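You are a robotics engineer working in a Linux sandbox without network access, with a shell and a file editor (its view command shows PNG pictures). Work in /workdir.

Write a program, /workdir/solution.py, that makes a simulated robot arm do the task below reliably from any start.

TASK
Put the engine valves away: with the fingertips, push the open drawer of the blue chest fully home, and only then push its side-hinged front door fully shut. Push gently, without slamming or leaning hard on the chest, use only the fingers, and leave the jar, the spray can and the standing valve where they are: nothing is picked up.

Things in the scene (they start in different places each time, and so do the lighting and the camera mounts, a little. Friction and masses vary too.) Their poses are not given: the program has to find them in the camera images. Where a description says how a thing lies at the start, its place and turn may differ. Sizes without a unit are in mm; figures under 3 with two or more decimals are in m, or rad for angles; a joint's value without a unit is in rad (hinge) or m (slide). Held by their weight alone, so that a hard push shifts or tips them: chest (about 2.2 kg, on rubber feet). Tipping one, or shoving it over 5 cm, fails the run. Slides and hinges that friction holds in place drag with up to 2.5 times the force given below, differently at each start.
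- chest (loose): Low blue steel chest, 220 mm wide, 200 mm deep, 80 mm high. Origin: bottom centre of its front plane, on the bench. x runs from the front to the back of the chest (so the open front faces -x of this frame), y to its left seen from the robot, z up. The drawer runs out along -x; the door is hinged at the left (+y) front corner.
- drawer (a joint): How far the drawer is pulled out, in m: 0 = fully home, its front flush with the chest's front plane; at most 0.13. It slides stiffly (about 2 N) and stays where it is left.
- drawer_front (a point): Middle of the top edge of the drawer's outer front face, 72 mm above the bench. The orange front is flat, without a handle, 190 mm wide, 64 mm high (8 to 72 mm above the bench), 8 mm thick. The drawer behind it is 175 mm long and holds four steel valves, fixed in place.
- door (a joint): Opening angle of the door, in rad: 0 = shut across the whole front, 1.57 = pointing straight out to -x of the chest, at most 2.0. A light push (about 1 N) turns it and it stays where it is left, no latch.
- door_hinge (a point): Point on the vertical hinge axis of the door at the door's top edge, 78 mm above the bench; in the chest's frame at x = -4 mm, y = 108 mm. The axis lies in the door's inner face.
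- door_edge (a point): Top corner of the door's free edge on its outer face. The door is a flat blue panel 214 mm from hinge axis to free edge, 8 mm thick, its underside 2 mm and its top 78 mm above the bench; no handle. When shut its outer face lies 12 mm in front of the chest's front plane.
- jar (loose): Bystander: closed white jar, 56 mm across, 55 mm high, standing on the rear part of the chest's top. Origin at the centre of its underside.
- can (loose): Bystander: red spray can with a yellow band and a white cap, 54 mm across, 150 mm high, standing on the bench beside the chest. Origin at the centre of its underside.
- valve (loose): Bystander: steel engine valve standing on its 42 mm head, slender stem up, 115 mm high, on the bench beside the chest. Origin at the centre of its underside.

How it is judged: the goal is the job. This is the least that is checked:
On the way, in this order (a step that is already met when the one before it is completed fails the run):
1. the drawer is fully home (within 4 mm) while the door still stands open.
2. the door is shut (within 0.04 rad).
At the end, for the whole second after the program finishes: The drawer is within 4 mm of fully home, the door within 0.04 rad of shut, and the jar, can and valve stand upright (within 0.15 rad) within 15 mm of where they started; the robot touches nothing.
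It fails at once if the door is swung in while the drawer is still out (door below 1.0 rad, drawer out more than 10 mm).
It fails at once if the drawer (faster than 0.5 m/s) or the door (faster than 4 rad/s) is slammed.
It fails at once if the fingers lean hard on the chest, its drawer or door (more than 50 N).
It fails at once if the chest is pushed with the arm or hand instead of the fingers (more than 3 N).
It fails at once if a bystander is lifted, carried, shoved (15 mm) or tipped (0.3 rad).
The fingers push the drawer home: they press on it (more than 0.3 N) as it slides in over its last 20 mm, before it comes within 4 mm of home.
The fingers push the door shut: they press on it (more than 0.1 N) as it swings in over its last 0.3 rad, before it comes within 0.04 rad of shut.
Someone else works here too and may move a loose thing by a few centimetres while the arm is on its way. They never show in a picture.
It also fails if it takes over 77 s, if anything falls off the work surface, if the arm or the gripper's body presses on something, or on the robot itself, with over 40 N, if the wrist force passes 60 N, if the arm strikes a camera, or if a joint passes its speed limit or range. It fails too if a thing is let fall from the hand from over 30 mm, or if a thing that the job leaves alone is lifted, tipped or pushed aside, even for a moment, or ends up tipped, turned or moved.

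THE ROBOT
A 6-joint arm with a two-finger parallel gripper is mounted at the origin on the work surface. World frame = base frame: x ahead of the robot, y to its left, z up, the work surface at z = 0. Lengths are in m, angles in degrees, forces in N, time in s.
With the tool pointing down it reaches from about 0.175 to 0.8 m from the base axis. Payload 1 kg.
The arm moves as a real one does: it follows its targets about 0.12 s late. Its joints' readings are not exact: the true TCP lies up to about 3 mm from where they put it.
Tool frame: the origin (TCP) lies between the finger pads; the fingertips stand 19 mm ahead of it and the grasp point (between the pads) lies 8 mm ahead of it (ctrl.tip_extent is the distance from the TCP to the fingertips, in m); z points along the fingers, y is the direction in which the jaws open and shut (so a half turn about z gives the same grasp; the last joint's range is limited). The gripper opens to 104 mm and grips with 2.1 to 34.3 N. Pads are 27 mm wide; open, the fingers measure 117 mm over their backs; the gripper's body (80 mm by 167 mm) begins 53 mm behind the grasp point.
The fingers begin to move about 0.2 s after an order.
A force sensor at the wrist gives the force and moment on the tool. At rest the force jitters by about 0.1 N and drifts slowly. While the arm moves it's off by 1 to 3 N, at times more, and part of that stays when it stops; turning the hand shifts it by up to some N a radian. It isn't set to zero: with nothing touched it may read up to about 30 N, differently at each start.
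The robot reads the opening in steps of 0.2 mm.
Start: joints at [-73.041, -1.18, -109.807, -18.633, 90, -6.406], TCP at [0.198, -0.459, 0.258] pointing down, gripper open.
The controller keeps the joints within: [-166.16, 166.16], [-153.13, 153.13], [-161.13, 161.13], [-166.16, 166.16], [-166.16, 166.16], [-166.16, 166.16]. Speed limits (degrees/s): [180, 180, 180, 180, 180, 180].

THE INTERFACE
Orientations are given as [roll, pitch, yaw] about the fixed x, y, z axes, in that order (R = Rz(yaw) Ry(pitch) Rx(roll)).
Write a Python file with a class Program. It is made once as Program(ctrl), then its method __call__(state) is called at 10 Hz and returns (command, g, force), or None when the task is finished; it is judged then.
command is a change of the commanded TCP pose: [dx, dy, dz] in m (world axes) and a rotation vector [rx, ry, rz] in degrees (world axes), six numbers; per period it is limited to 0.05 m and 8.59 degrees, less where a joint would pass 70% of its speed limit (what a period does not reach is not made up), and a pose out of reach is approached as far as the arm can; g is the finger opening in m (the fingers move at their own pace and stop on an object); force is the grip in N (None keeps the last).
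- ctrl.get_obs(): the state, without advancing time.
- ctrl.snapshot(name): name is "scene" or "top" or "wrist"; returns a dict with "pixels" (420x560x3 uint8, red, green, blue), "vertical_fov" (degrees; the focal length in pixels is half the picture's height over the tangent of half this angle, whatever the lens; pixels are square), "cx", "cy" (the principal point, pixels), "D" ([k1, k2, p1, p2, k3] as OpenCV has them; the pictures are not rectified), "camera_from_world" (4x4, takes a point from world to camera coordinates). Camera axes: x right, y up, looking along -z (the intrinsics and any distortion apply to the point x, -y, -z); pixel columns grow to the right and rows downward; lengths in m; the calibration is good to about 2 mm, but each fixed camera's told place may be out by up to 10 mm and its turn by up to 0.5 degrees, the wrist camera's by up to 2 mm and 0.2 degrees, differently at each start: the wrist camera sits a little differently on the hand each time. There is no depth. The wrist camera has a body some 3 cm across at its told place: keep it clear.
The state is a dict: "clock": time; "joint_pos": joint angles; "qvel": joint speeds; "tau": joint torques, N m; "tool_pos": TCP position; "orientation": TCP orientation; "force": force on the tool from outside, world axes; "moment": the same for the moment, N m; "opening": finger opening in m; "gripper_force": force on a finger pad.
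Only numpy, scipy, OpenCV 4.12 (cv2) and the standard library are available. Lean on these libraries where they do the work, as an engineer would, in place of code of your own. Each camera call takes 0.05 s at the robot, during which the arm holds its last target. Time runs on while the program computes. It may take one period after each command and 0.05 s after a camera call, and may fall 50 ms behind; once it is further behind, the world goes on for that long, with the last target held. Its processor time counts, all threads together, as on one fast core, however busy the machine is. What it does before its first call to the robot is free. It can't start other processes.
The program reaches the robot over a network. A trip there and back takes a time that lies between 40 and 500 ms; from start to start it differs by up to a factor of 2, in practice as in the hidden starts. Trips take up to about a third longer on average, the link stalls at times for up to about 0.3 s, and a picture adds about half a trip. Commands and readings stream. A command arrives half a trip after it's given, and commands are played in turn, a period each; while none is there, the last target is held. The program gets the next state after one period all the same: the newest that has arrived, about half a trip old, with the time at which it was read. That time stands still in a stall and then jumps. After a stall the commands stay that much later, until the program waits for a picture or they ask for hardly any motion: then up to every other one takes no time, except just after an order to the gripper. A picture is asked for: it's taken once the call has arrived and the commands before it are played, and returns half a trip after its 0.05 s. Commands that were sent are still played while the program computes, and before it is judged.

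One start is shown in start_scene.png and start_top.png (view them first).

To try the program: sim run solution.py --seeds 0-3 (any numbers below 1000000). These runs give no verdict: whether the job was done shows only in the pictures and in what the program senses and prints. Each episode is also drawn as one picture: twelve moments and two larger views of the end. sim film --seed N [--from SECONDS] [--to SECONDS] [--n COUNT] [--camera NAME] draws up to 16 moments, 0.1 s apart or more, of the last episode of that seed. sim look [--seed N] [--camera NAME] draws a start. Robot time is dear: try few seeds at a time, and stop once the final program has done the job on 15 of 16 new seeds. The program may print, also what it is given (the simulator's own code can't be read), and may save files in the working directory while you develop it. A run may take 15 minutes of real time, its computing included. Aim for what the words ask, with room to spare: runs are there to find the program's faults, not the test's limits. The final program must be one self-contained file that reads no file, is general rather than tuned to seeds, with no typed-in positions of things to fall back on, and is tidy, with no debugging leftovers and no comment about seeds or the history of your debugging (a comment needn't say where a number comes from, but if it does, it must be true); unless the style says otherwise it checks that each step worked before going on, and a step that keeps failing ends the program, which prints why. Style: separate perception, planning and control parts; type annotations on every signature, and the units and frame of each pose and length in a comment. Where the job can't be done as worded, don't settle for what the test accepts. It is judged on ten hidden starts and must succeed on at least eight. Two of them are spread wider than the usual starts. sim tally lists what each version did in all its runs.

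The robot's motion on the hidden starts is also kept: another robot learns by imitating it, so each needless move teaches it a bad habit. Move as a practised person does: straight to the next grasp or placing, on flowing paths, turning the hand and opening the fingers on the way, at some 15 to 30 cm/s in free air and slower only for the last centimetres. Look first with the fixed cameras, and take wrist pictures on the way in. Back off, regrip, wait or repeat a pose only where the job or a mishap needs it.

View /workdir/start_scene.png

View /workdir/start_top.png

```bash
cd /workdir; ls -la; sim --help; which sim; python3 -c "import cv2,scipy,numpy;print(cv2.__version__,scipy.__version__,numpy.__version__)"; nproc
```

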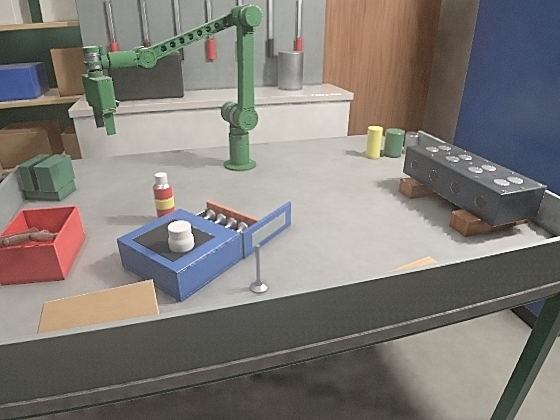

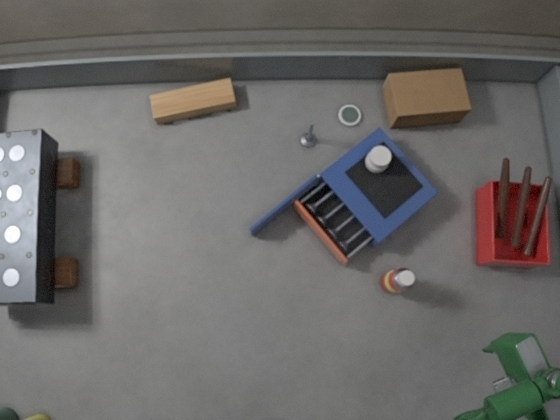

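```text
total 624
drwxr-xr-x  3 agent agent   4096 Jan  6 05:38 .
drwxr-xr-x 23 root  root    4096 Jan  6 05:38 ..
drwxr-xr-x  2 agent agent   4096 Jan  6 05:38 pics
-rw-r--r--  1 agent agent 347323 Jan  1  1970 start_scene.png
-rw-r--r--  1 agent agent 276305 Jan  1  1970 start_top.png
usage: sim [-h] {run,look,film,tally} ...

positional arguments:
  {run,look,film,tally}

options:
  -h, --help            show this help message and exit
/bin/sim
4.12.0 1.16.1 2.3.5
4
```

```bash
cd /workdir; sim run -h; sim look -h; sim film -h; ls pics; for s in 1 2 3 4 5 6; do sim look --seed $s --camera top; done; sim look --seed 1 --camera wrist
```

```text
usage: sim run [-h] [--seeds SEEDS] [--film] program

positional arguments:
  program

options:
  -h, --help     show this help message and exit
  --seeds SEEDS
  --film
usage: sim look [-h] [--seed SEED] [--camera CAMERA]

options:
  -h, --help       show this help message and exit
  --seed SEED
  --camera CAMERA
usage: sim film [-h] [--seed SEED] [--from START] [--to STOP] [--n N]
                [--camera CAMERA]

options:
  -h, --help       show this help message and exit
  --seed SEED
  --from START
  --to STOP
  --n N
  --camera CAMERA
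picture: /workdir/pics/look_1.png
picture: /workdir/pics/look_2.png
picture: /workdir/pics/look_3.png
picture: /workdir/pics/look_4.png
picture: /workdir/pics/look_5.png
picture: /workdir/pics/look_6.png
picture: /workdir/pics/look_7.png
```

```bash
cd /workdir; cat > grab.py <<'E'
import numpy as np, pickle, time, os
class Program:
    def __init__(s, ctrl):
        s.c=ctrl
    def __call__(s, st):
        d={n:s.c.snapshot(n) for n in ("scene","top","wrist")}
        d['st']=st
        os.makedirs('data',exist_ok=True)
        k=len(os.listdir('data'))
        pickle.dump(d,open(f'data/s{k}_{os.getpid()}.pkl','wb'))
        print(st, s.c.tip_extent)
        for n in ("scene","top","wrist"): print(n,{a:b for a,b in d[n].items() if a!='pixels'})
        return None
E
python3 -c "
import cv2,numpy as np
I=[cv2.imread(f'pics/look_{i}.png') for i in range(1,7)]
print(I[0].shape)
cv2.imwrite('m.png',np.vstack([np.hstack(I[:3]),np.hstack(I[3:])]))"; time sim run grab.py --seeds 0-1; ls data
```

View /workdir/m.png

View /workdir/pics/look_7.png

```text
(420, 560, 3)
seed 0: ran (2.01 s)
  peaks (forces smoothed over 0.04 s; joint_speed as a share of its limit): {'wrist_N': 0.01, 'joint_speed': 0.0}
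  printed:
    {'clock': 0.0, 'joint_pos': array([ -73.04228695,   -1.17827673, -110.02299074,  -18.34484346,
             90.05040341,   -6.40984438]), 'qvel': array([ 0.05503121, -0.04272308, -0.09642021, -0.03247231, -0.08026381,
            0.00889439]), 'tau': array([ 1.04437436e-02, -1.05102339e+01,  9.10129336e+00, -1.82197324e+00,
           -3.49247962e-03,  5.23238288e-03]), 'tool_pos': array([ 0.19782217, -0.4569839 ,  0.25482824]), 'orientation': array([-179.89410496,    0.49111864,  -66.6322086 ]), 'force': array([  8.38597091,  16.15582087, -27.06342214]), 'moment': array([ 0.50629709, -0.02917731,  0.14006519]), 'gripper_force': 0.0, 'opening': 0.103812} 0.019
    scene {'vertical_fov': 58.22114093942083, 'cx': 278.782658315348, 'cy': 205.10557579230775, 'D': array([-0.08316584,  0.        ,  0.        ,  0.        ,  0.        ]), 'camera_from_world': array([[ 0.28228176,  0.95930453,  0.00719855, -0.15115328],
           [-0.45522857,  0.12734143,  0.88122137,  0.18415627],
           [ 0.84444298, -0.25202971,  0.472649  , -1.53301492],
           [ 0.        ,  0.        ,  0.        ,  1.        ]])}
    top {'vertical_fov': 47.477465190760896, 'cx': 267.7691974989351, 'cy': 215.19582098183017, 'D': array([-0.1477633,  0.       ,  0.       ,  0.       ,  0.       ]), 'camera_from_world': array([[-0.0272942 , -0.99962408, -0.00259432, -0.00485384],
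           [ 0.97512765, -0.02719622,  0.21996915, -0.56789013],
           [-0.21995702,  0.00347409,  0.97550338, -1.09380446],
           [ 0.        ,  0.        ,  0.        ,  1.        ]])}
    wrist {'vertical_fov': 69.05774523321766, 'cx': 276.18357677554076, 'cy': 207.99600897727123, 'D': array([-0.05129389,  0.        ,  0.        ,  0.        ,  0.        ]), 'camera_from_world': array([[-0.91809041, -0.39636654, -0.00188932,  0.01680456],
           [ 0.38281084, -0.88543557, -0.26355211, -0.44667106],
           [ 0.10279037, -0.24268792,  0.96464331, -0.51839628],
           [ 0.        ,  0.        ,  0.        ,  1.        ]])}
seed 1: ran (2.02 s)
  peaks (forces smoothed over 0.04 s; joint_speed as a share of its limit): {'wrist_N': 0.01, 'joint_speed': 0.0}
  printed:
    {'clock': 0.0, 'joint_pos': array([ -73.04176486,   -1.17779826, -110.02371884,  -18.34536315,
             90.0505509 ,   -6.40846342]), 'qvel': array([-0.01090935,  0.00376042, -0.08235622,  0.00324517,  0.10322817,
            0.09209622]), 'tau': array([  0.01326306, -10.52728231,   9.10772802,  -1.82004249,
             0.01087414,   0.01213894]), 'tool_pos': array([ 0.19782627, -0.45698025,  0.25481916]), 'orientation': array([-179.89389356,    0.49178733,  -66.63306688]), 'force': array([  2.41636349, -15.37473285,  -6.97793867]), 'moment': array([0.03929513, 0.00525686, 0.01054211]), 'gripper_force': 0.0, 'opening': 0.103812} 0.019
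    scene {'vertical_fov': 58.22114093942083, 'cx': 278.782658315348, 'cy': 205.10557579230775, 'D': array([-0.08316584,  0.        ,  0.        ,  0.        ,  0.        ]), 'camera_from_world': array([[ 0.30765673,  0.9514376 ,  0.01066953, -0.17293028],
           [-0.42788503,  0.12832784,  0.89467668,  0.18027454],
           [ 0.84985983, -0.27981863,  0.44658683, -1.52404972],
           [ 0.        ,  0.        ,  0.        ,  1.        ]])}
    top {'vertical_fov': 47.477465190760896, 'cx': 267.7691974989351, 'cy': 215.19582098183017, 'D': array([-0.1477633,  0.       ,  0.       ,  0.       ,  0.       ]), 'camera_from_world': array([[-0.03873713, -0.99917155, -0.01247584,  0.02193951],
           [ 0.97291479, -0.04056075,  0.22757775, -0.55822151],
           [-0.22789525, -0.00332222,  0.97367999, -1.11174778],
           [ 0.        ,  0.        ,  0.        ,  1.        ]])}
    wrist {'vertical_fov': 69.05774523321766, 'cx': 276.18357677554076, 'cy': 207.99600897727123, 'D': array([-0.05129389,  0.        ,  0.        ,  0.        ,  0.        ]), 'camera_from_world': array([[-0.91809041, -0.39636654, -0.00188932,  0.01680446],
           [ 0.38281084, -0.88543557, -0.26355211, -0.44667115],
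           [ 0.10279037, -0.24268792,  0.96464331, -0.51839588],
           [ 0.        ,  0.        ,  0.        ,  1.        ]])}
2 run
s0_1212.pkl
s1_1213.pkl

real	0m3.207s
user	0m0.027s
sys	0m0.013s
```

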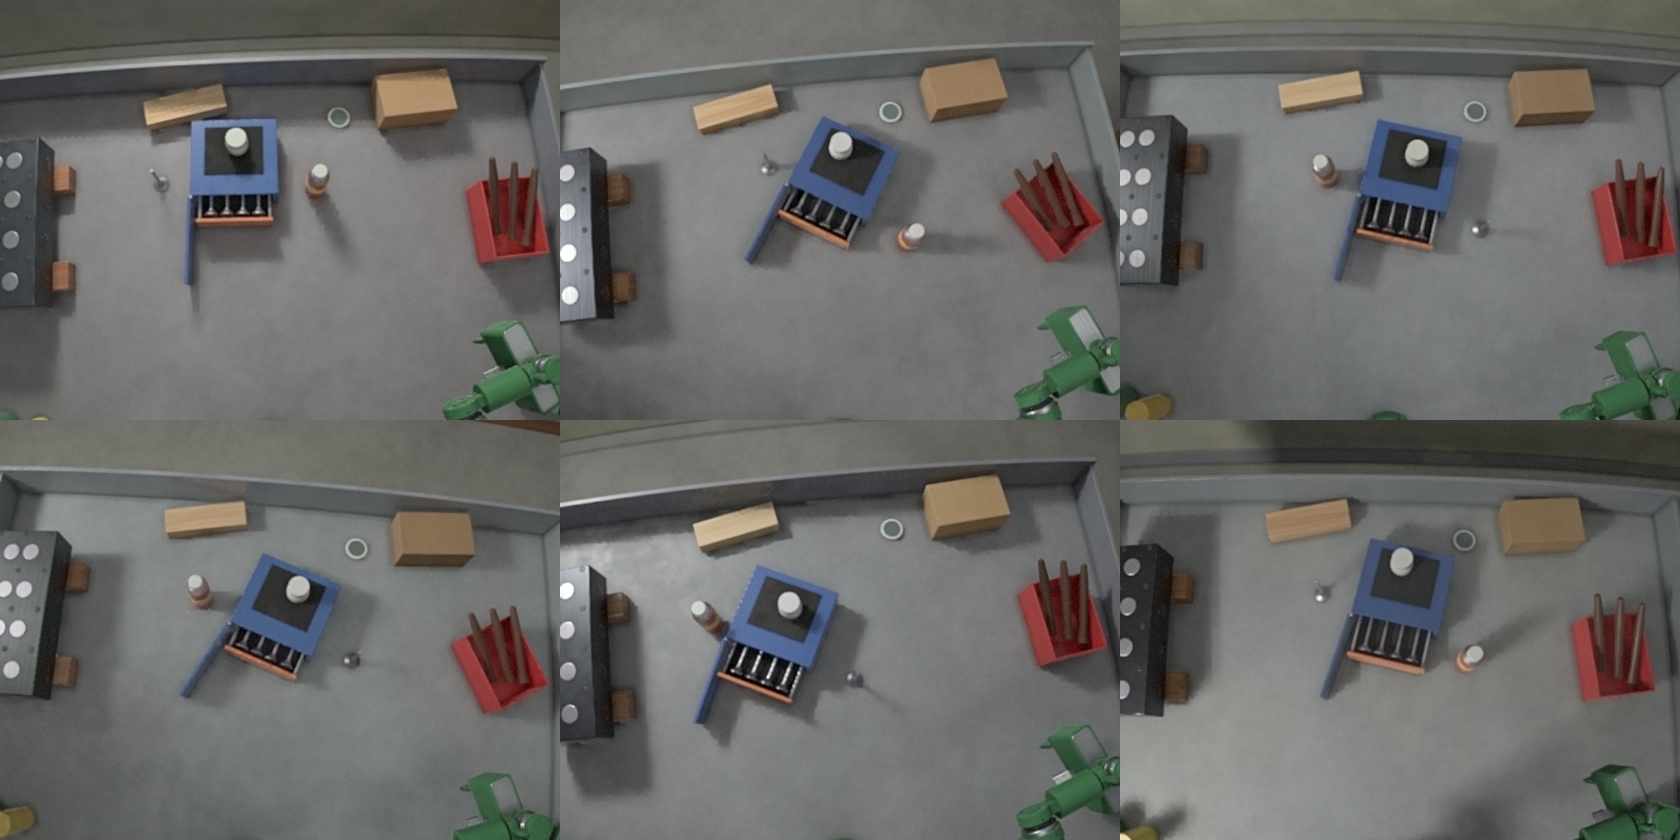

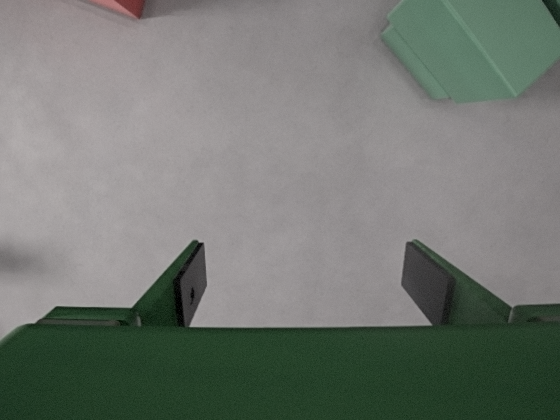

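```bash
cd /workdir; rm -r data; sed -i '/print/d' grab.py; sim run grab.py --seeds 0-11 | grep -c ran; ls data; python3 -c "
import cv2,numpy as np,pickle,glob
F=sorted(glob.glob('data/*'),key=lambda f:int(f[6:].split('_')[0]))
D=[pickle.load(open(f,'rb')) for f in F]
I=[cv2.resize(d['top']['pixels'][60:340,130:450,::-1],None,fx=1.5,fy=1.5,interpolation=cv2.INTER_CUBIC) for d in D]
cv2.imwrite('m.png',np.vstack([np.hstack(I[i:i+4]) for i in (0,4,8)]))
I=[cv2.resize(d['scene']['pixels'][140:340,90:410,::-1],None,fx=1.5,fy=1.5,interpolation=cv2.INTER_CUBIC) for d in D]
cv2.imwrite('m2.png',np.vstack([np.hstack(I[i:i+4]) for i in (0,4,8)]))
"
```

View /workdir/m.png

View /workdir/m2.png

```text
12
s0_1503.pkl
s10_2444.pkl
s11_2552.pkl
s1_1504.pkl
s2_1506.pkl
s3_1505.pkl
s4_1515.pkl
s5_1517.pkl
s6_2029.pkl
s7_2032.pkl
s8_2038.pkl
s9_2035.pkl
```

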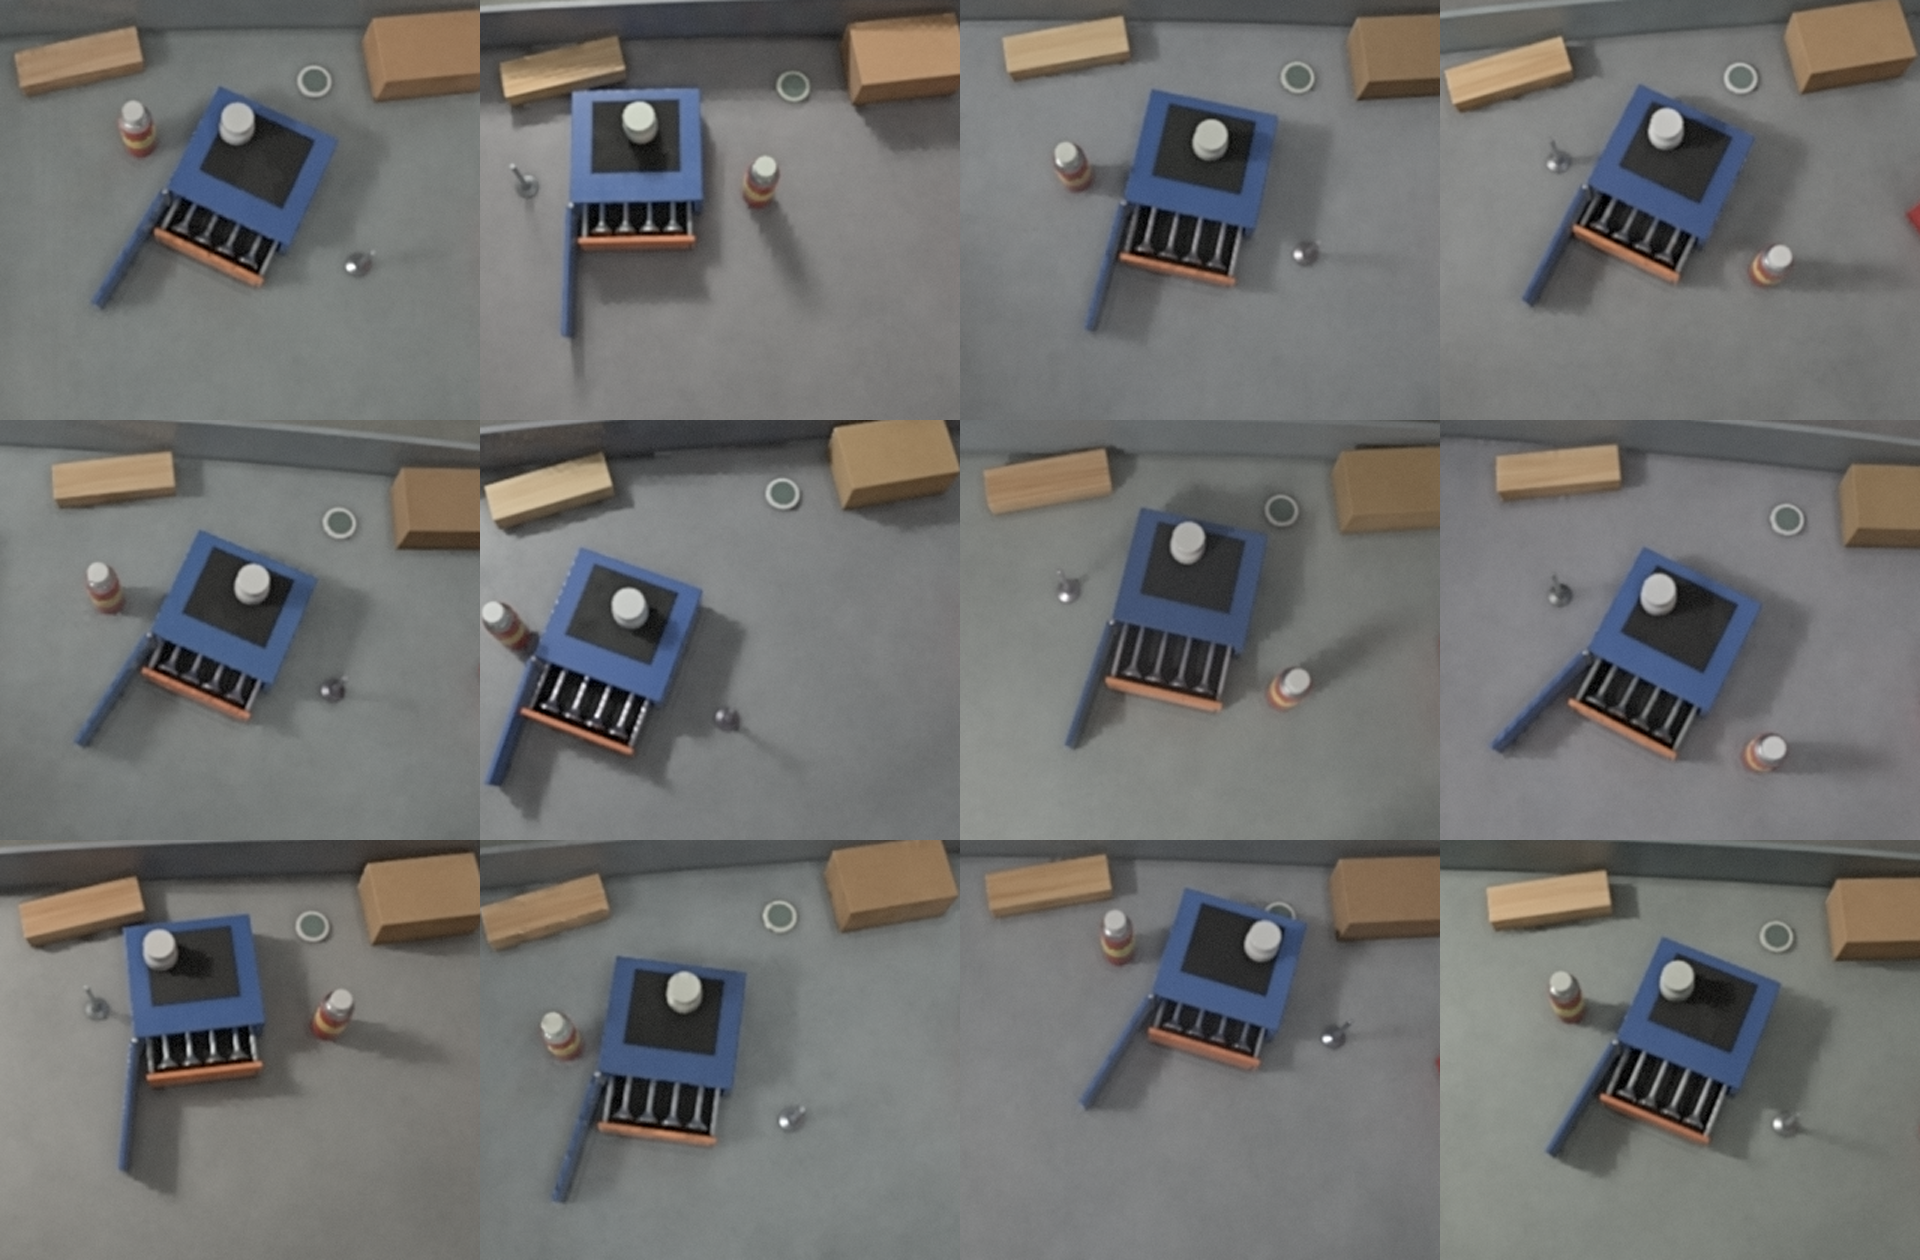

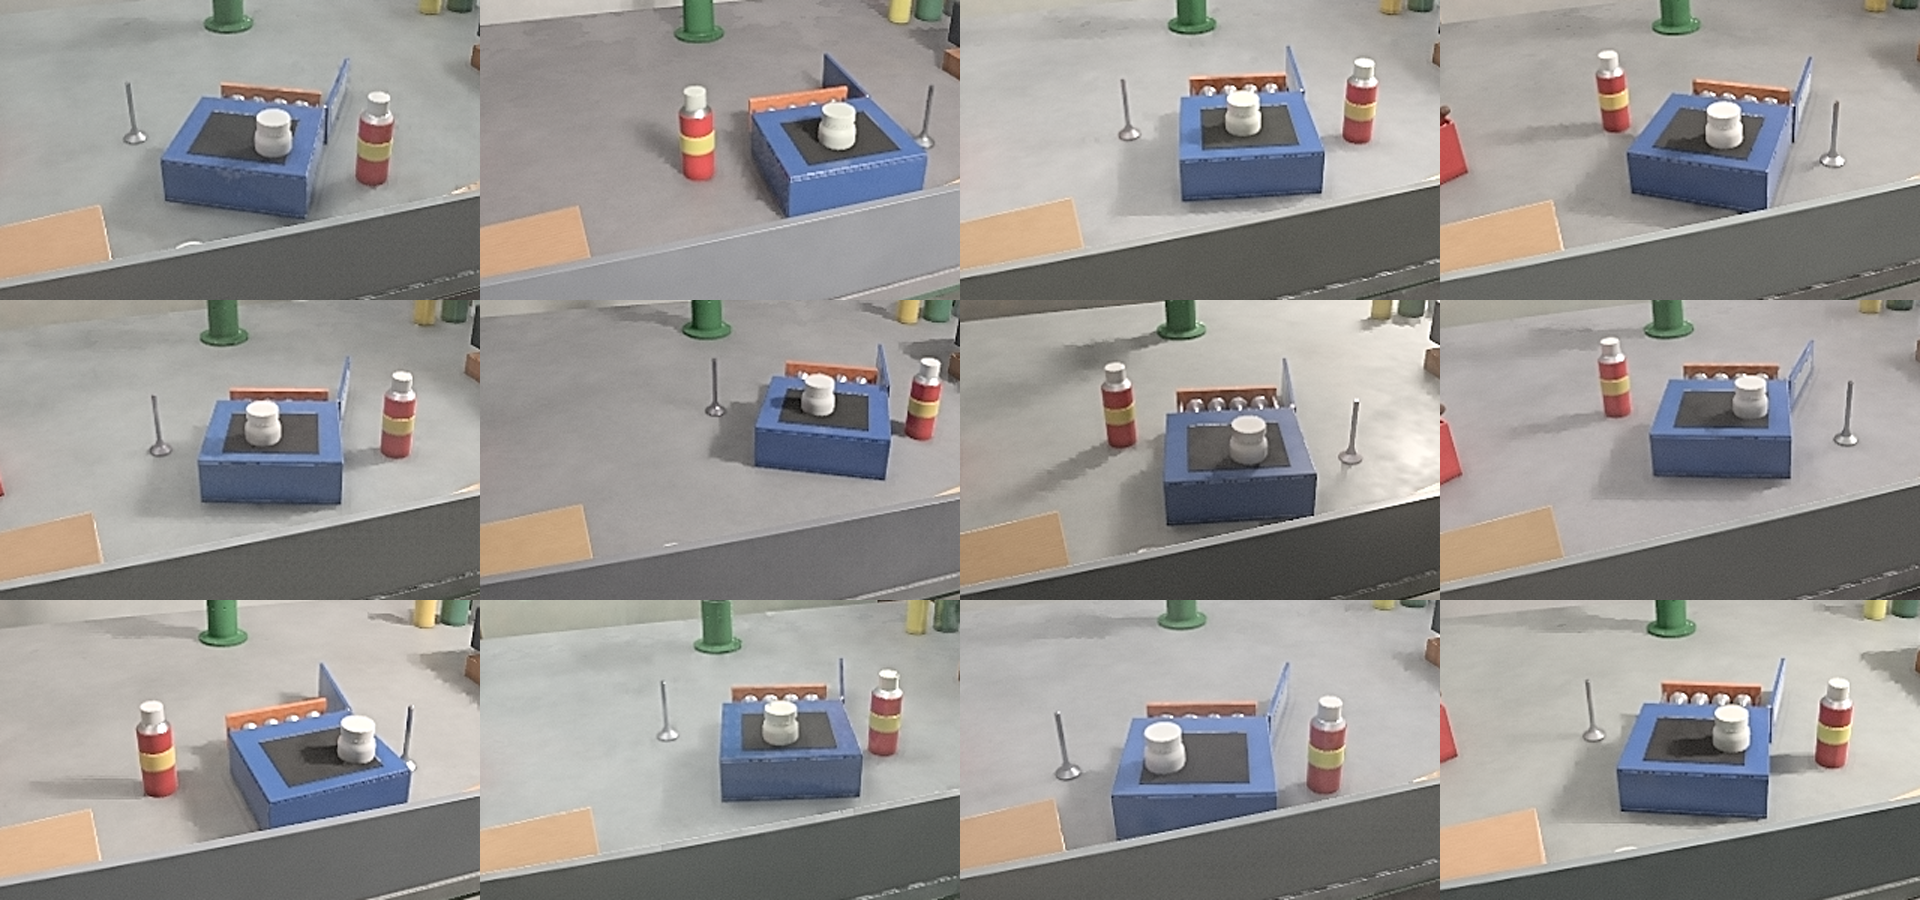

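```bash
cd /workdir; cat > perc0.py <<'E'
import numpy as np, cv2
from scipy.spatial.transform import Rotation as Rot
def project(s,P):
    T=np.diag([1,-1,-1.])@s['camera_from_world'][:3]
    c=P@T[:,:3].T+T[:,3]; f=210/np.tan(np.radians(s['vertical_fov'])/2)
    u=c[...,:2]/c[...,2:]; r2=(u**2).sum(-1,keepdims=True)
    return u*(1+s['D'][0]*r2)*f+[s['cx'],s['cy']]
def chroma(im):
    im=im.astype(np.float32); R,G,B=im[...,0],im[...,1],im[...,2]; S=R+G+B+30
    return (B-R)/S,(R-(G+B)/2)/S
def coarse(s):
    st=0.003; xs=np.arange(0.1,0.95,st); ys=np.arange(-0.5,0.5,st)
    X,Y=np.meshgrid(xs,ys); P=np.stack([X,Y,np.full_like(X,0.078)],-1)
    uv=project(s,P).astype(np.float32)
    o=cv2.remap(s['pixels'],uv,None,cv2.INTER_LINEAR)
    b,r=chroma(o); m=(b>0.12).astype(np.uint8)
    c=max(cv2.findContours(m,cv2.RETR_EXTERNAL,cv2.CHAIN_APPROX_NONE)[0],key=cv2.contourArea)
    f=np.zeros_like(m); cv2.drawContours(f,[c],0,1,-1)
    f=cv2.morphologyEx(f,cv2.MORPH_OPEN,cv2.getStructuringElement(2,(15,15)))
    (cx,cy),sz,a=cv2.minAreaRect(cv2.findNonZero(f))
    a=np.radians((a+45)%90-45); ctr=np.array([xs[0]+cx*st,ys[0]+cy*st])
    return np.r_[ctr-0.1*np.array([np.cos(a),np.sin(a)]),a],sz,o
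E
cat > t.py <<'E'
from perc0 import *
import pickle,glob
F=sorted(glob.glob('data/*'),key=lambda f:int(f[6:].split('_')[0]))
out=[]
for f in F:
    d=pickle.load(open(f,'rb')); p,sz,o=coarse(d['top']); print(p.round(3),sz)
    b,r=chroma(d['top']['pixels']); out.append(np.hstack([b[60:340,130:450],r[60:340,130:450]]))
cv2.imwrite('m.png',np.clip(np.vstack([np.hstack(out[i:i+3]) for i in (0,3,6,9)])*600,0,255))
E
python3 t.py
cat > ex1.py <<'E'
import sys; 
E
cat perc0.py > ex1.py; cat >> ex1.py <<'E'
import pickle,os
class Program:
    def __init__(s,c): s.c=c; s.g=s.run(); s.log=[]; s.pics=[]
    def __call__(s,st):
        s.st=st; s.log.append((st,getattr(s,'p',None)))
        r=next(s.g,None)
        if r is None: pickle.dump((s.log,s.pics),open('ex1.pkl','wb'))
        return r
    def go(s,p,R,n):
        p0=s.p.copy(); rv=(R*s.R.inv()).as_rotvec(degrees=True); u0=0
        for i in range(1,n+1):
            u=(1-np.cos(np.pi*i/n))/2; d=(p-p0)*(u-u0); s.p=s.p+d
            yield np.r_[d,rv*(u-u0)],0.0,20.; u0=u
        s.R=R
    def wait(s,n):
        for i in range(n): yield np.zeros(6),0.0,20.
    def pic(s): s.pics.append((s.c.snapshot('wrist'),s.c.get_obs(),s.p.copy()))
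    def run(s):
        s.p=s.st['tool_pos'].copy(); s.R=Rot.from_euler('xyz',s.st['orientation'],degrees=True)
        (x,y,a),_,_=coarse(s.c.snapshot('top')); Rc=Rot.from_euler('z',a)
        R=Rc*Rot.from_euler('y',-20,degrees=True)*Rot.from_euler('x',180,degrees=True)
        W=lambda *v: Rc.apply(v)+[x,y,0]-R.apply([0,0,.019])
        yield from s.go(W(-.16,0,.2),R,25); s.pic(); yield from s.wait(10); s.pic()
        yield from s.go(W(-.15,0,.12),R,8); s.pic(); yield from s.wait(10); s.pic()
        yield from s.go(W(-.15,0,.05),R,8); yield from s.wait(5);s.pic()
        yield from s.go(W(-.04,0,.05),R,15); yield from s.wait(5);s.pic()
        for i in range(40):
            d=Rc.apply([.001,0,0]); s.p=s.p+d
            yield np.r_[d,0,0,0],0.,20.
            if i==5: f0=s.st['force']
            if i>5 and Rc.inv().apply(f0-s.st['force'])[0]>6: break
        yield from s.wait(8); s.pic()
        yield from s.go(W(-.06,0,.11),R,8);yield from s.wait(5); s.pic()
        yield from s.go(W(-.13,.18,.11),R,12);yield from s.wait(5); s.pic()
E
sim run ex1.py --seeds 0
```

View /workdir/m.png

```text
[ 0.586 -0.051 -0.464] (73.34302520751953, 68.87089538574219)
[0.537 0.079 0.018] (22.803510665893555, 71.09432220458984)
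[ 0.572 -0.03  -0.197] (73.5435562133789, 68.44453430175781)
[ 0.603 -0.016 -0.555] (73.01045989990234, 68.64506530761719)
[ 0.546 -0.005 -0.33 ] (72.58074188232422, 67.65072631835938)
[ 0.52   0.132 -0.454] (72.97561645507812, 68.26255798339844)
[ 0.527 -0.026 -0.18 ] (71.01751708984375, 18.335758209228516)
[ 0.51   0.    -0.367] (73.0163345336914, 68.20602416992188)
[ 0.646 -0.003  0.067] (69.37931060791016, 71.97355651855469)
[ 0.551  0.009 -0.229] (72.35640716552734, 67.87673950195312)
[ 0.641 -0.098 -0.262] (72.6031265258789, 68.03303527832031)
[ 0.566 -0.044 -0.339] (72.99855041503906, 67.95077514648438)
seed 0: ran (19.04 s)
  peaks (forces smoothed over 0.04 s; joint_speed as a share of its limit): {'wrist_N': 16.1, 'joint_speed': 0.31}
seed 0 drawn, picture: /workdir/pics/film_15_0.png
1 run
[ WARN:0@0.385] global loadsave.cpp:1063 imwrite_ Unsupported depth image for selected encoder is fallbacked to CV_8U.
```

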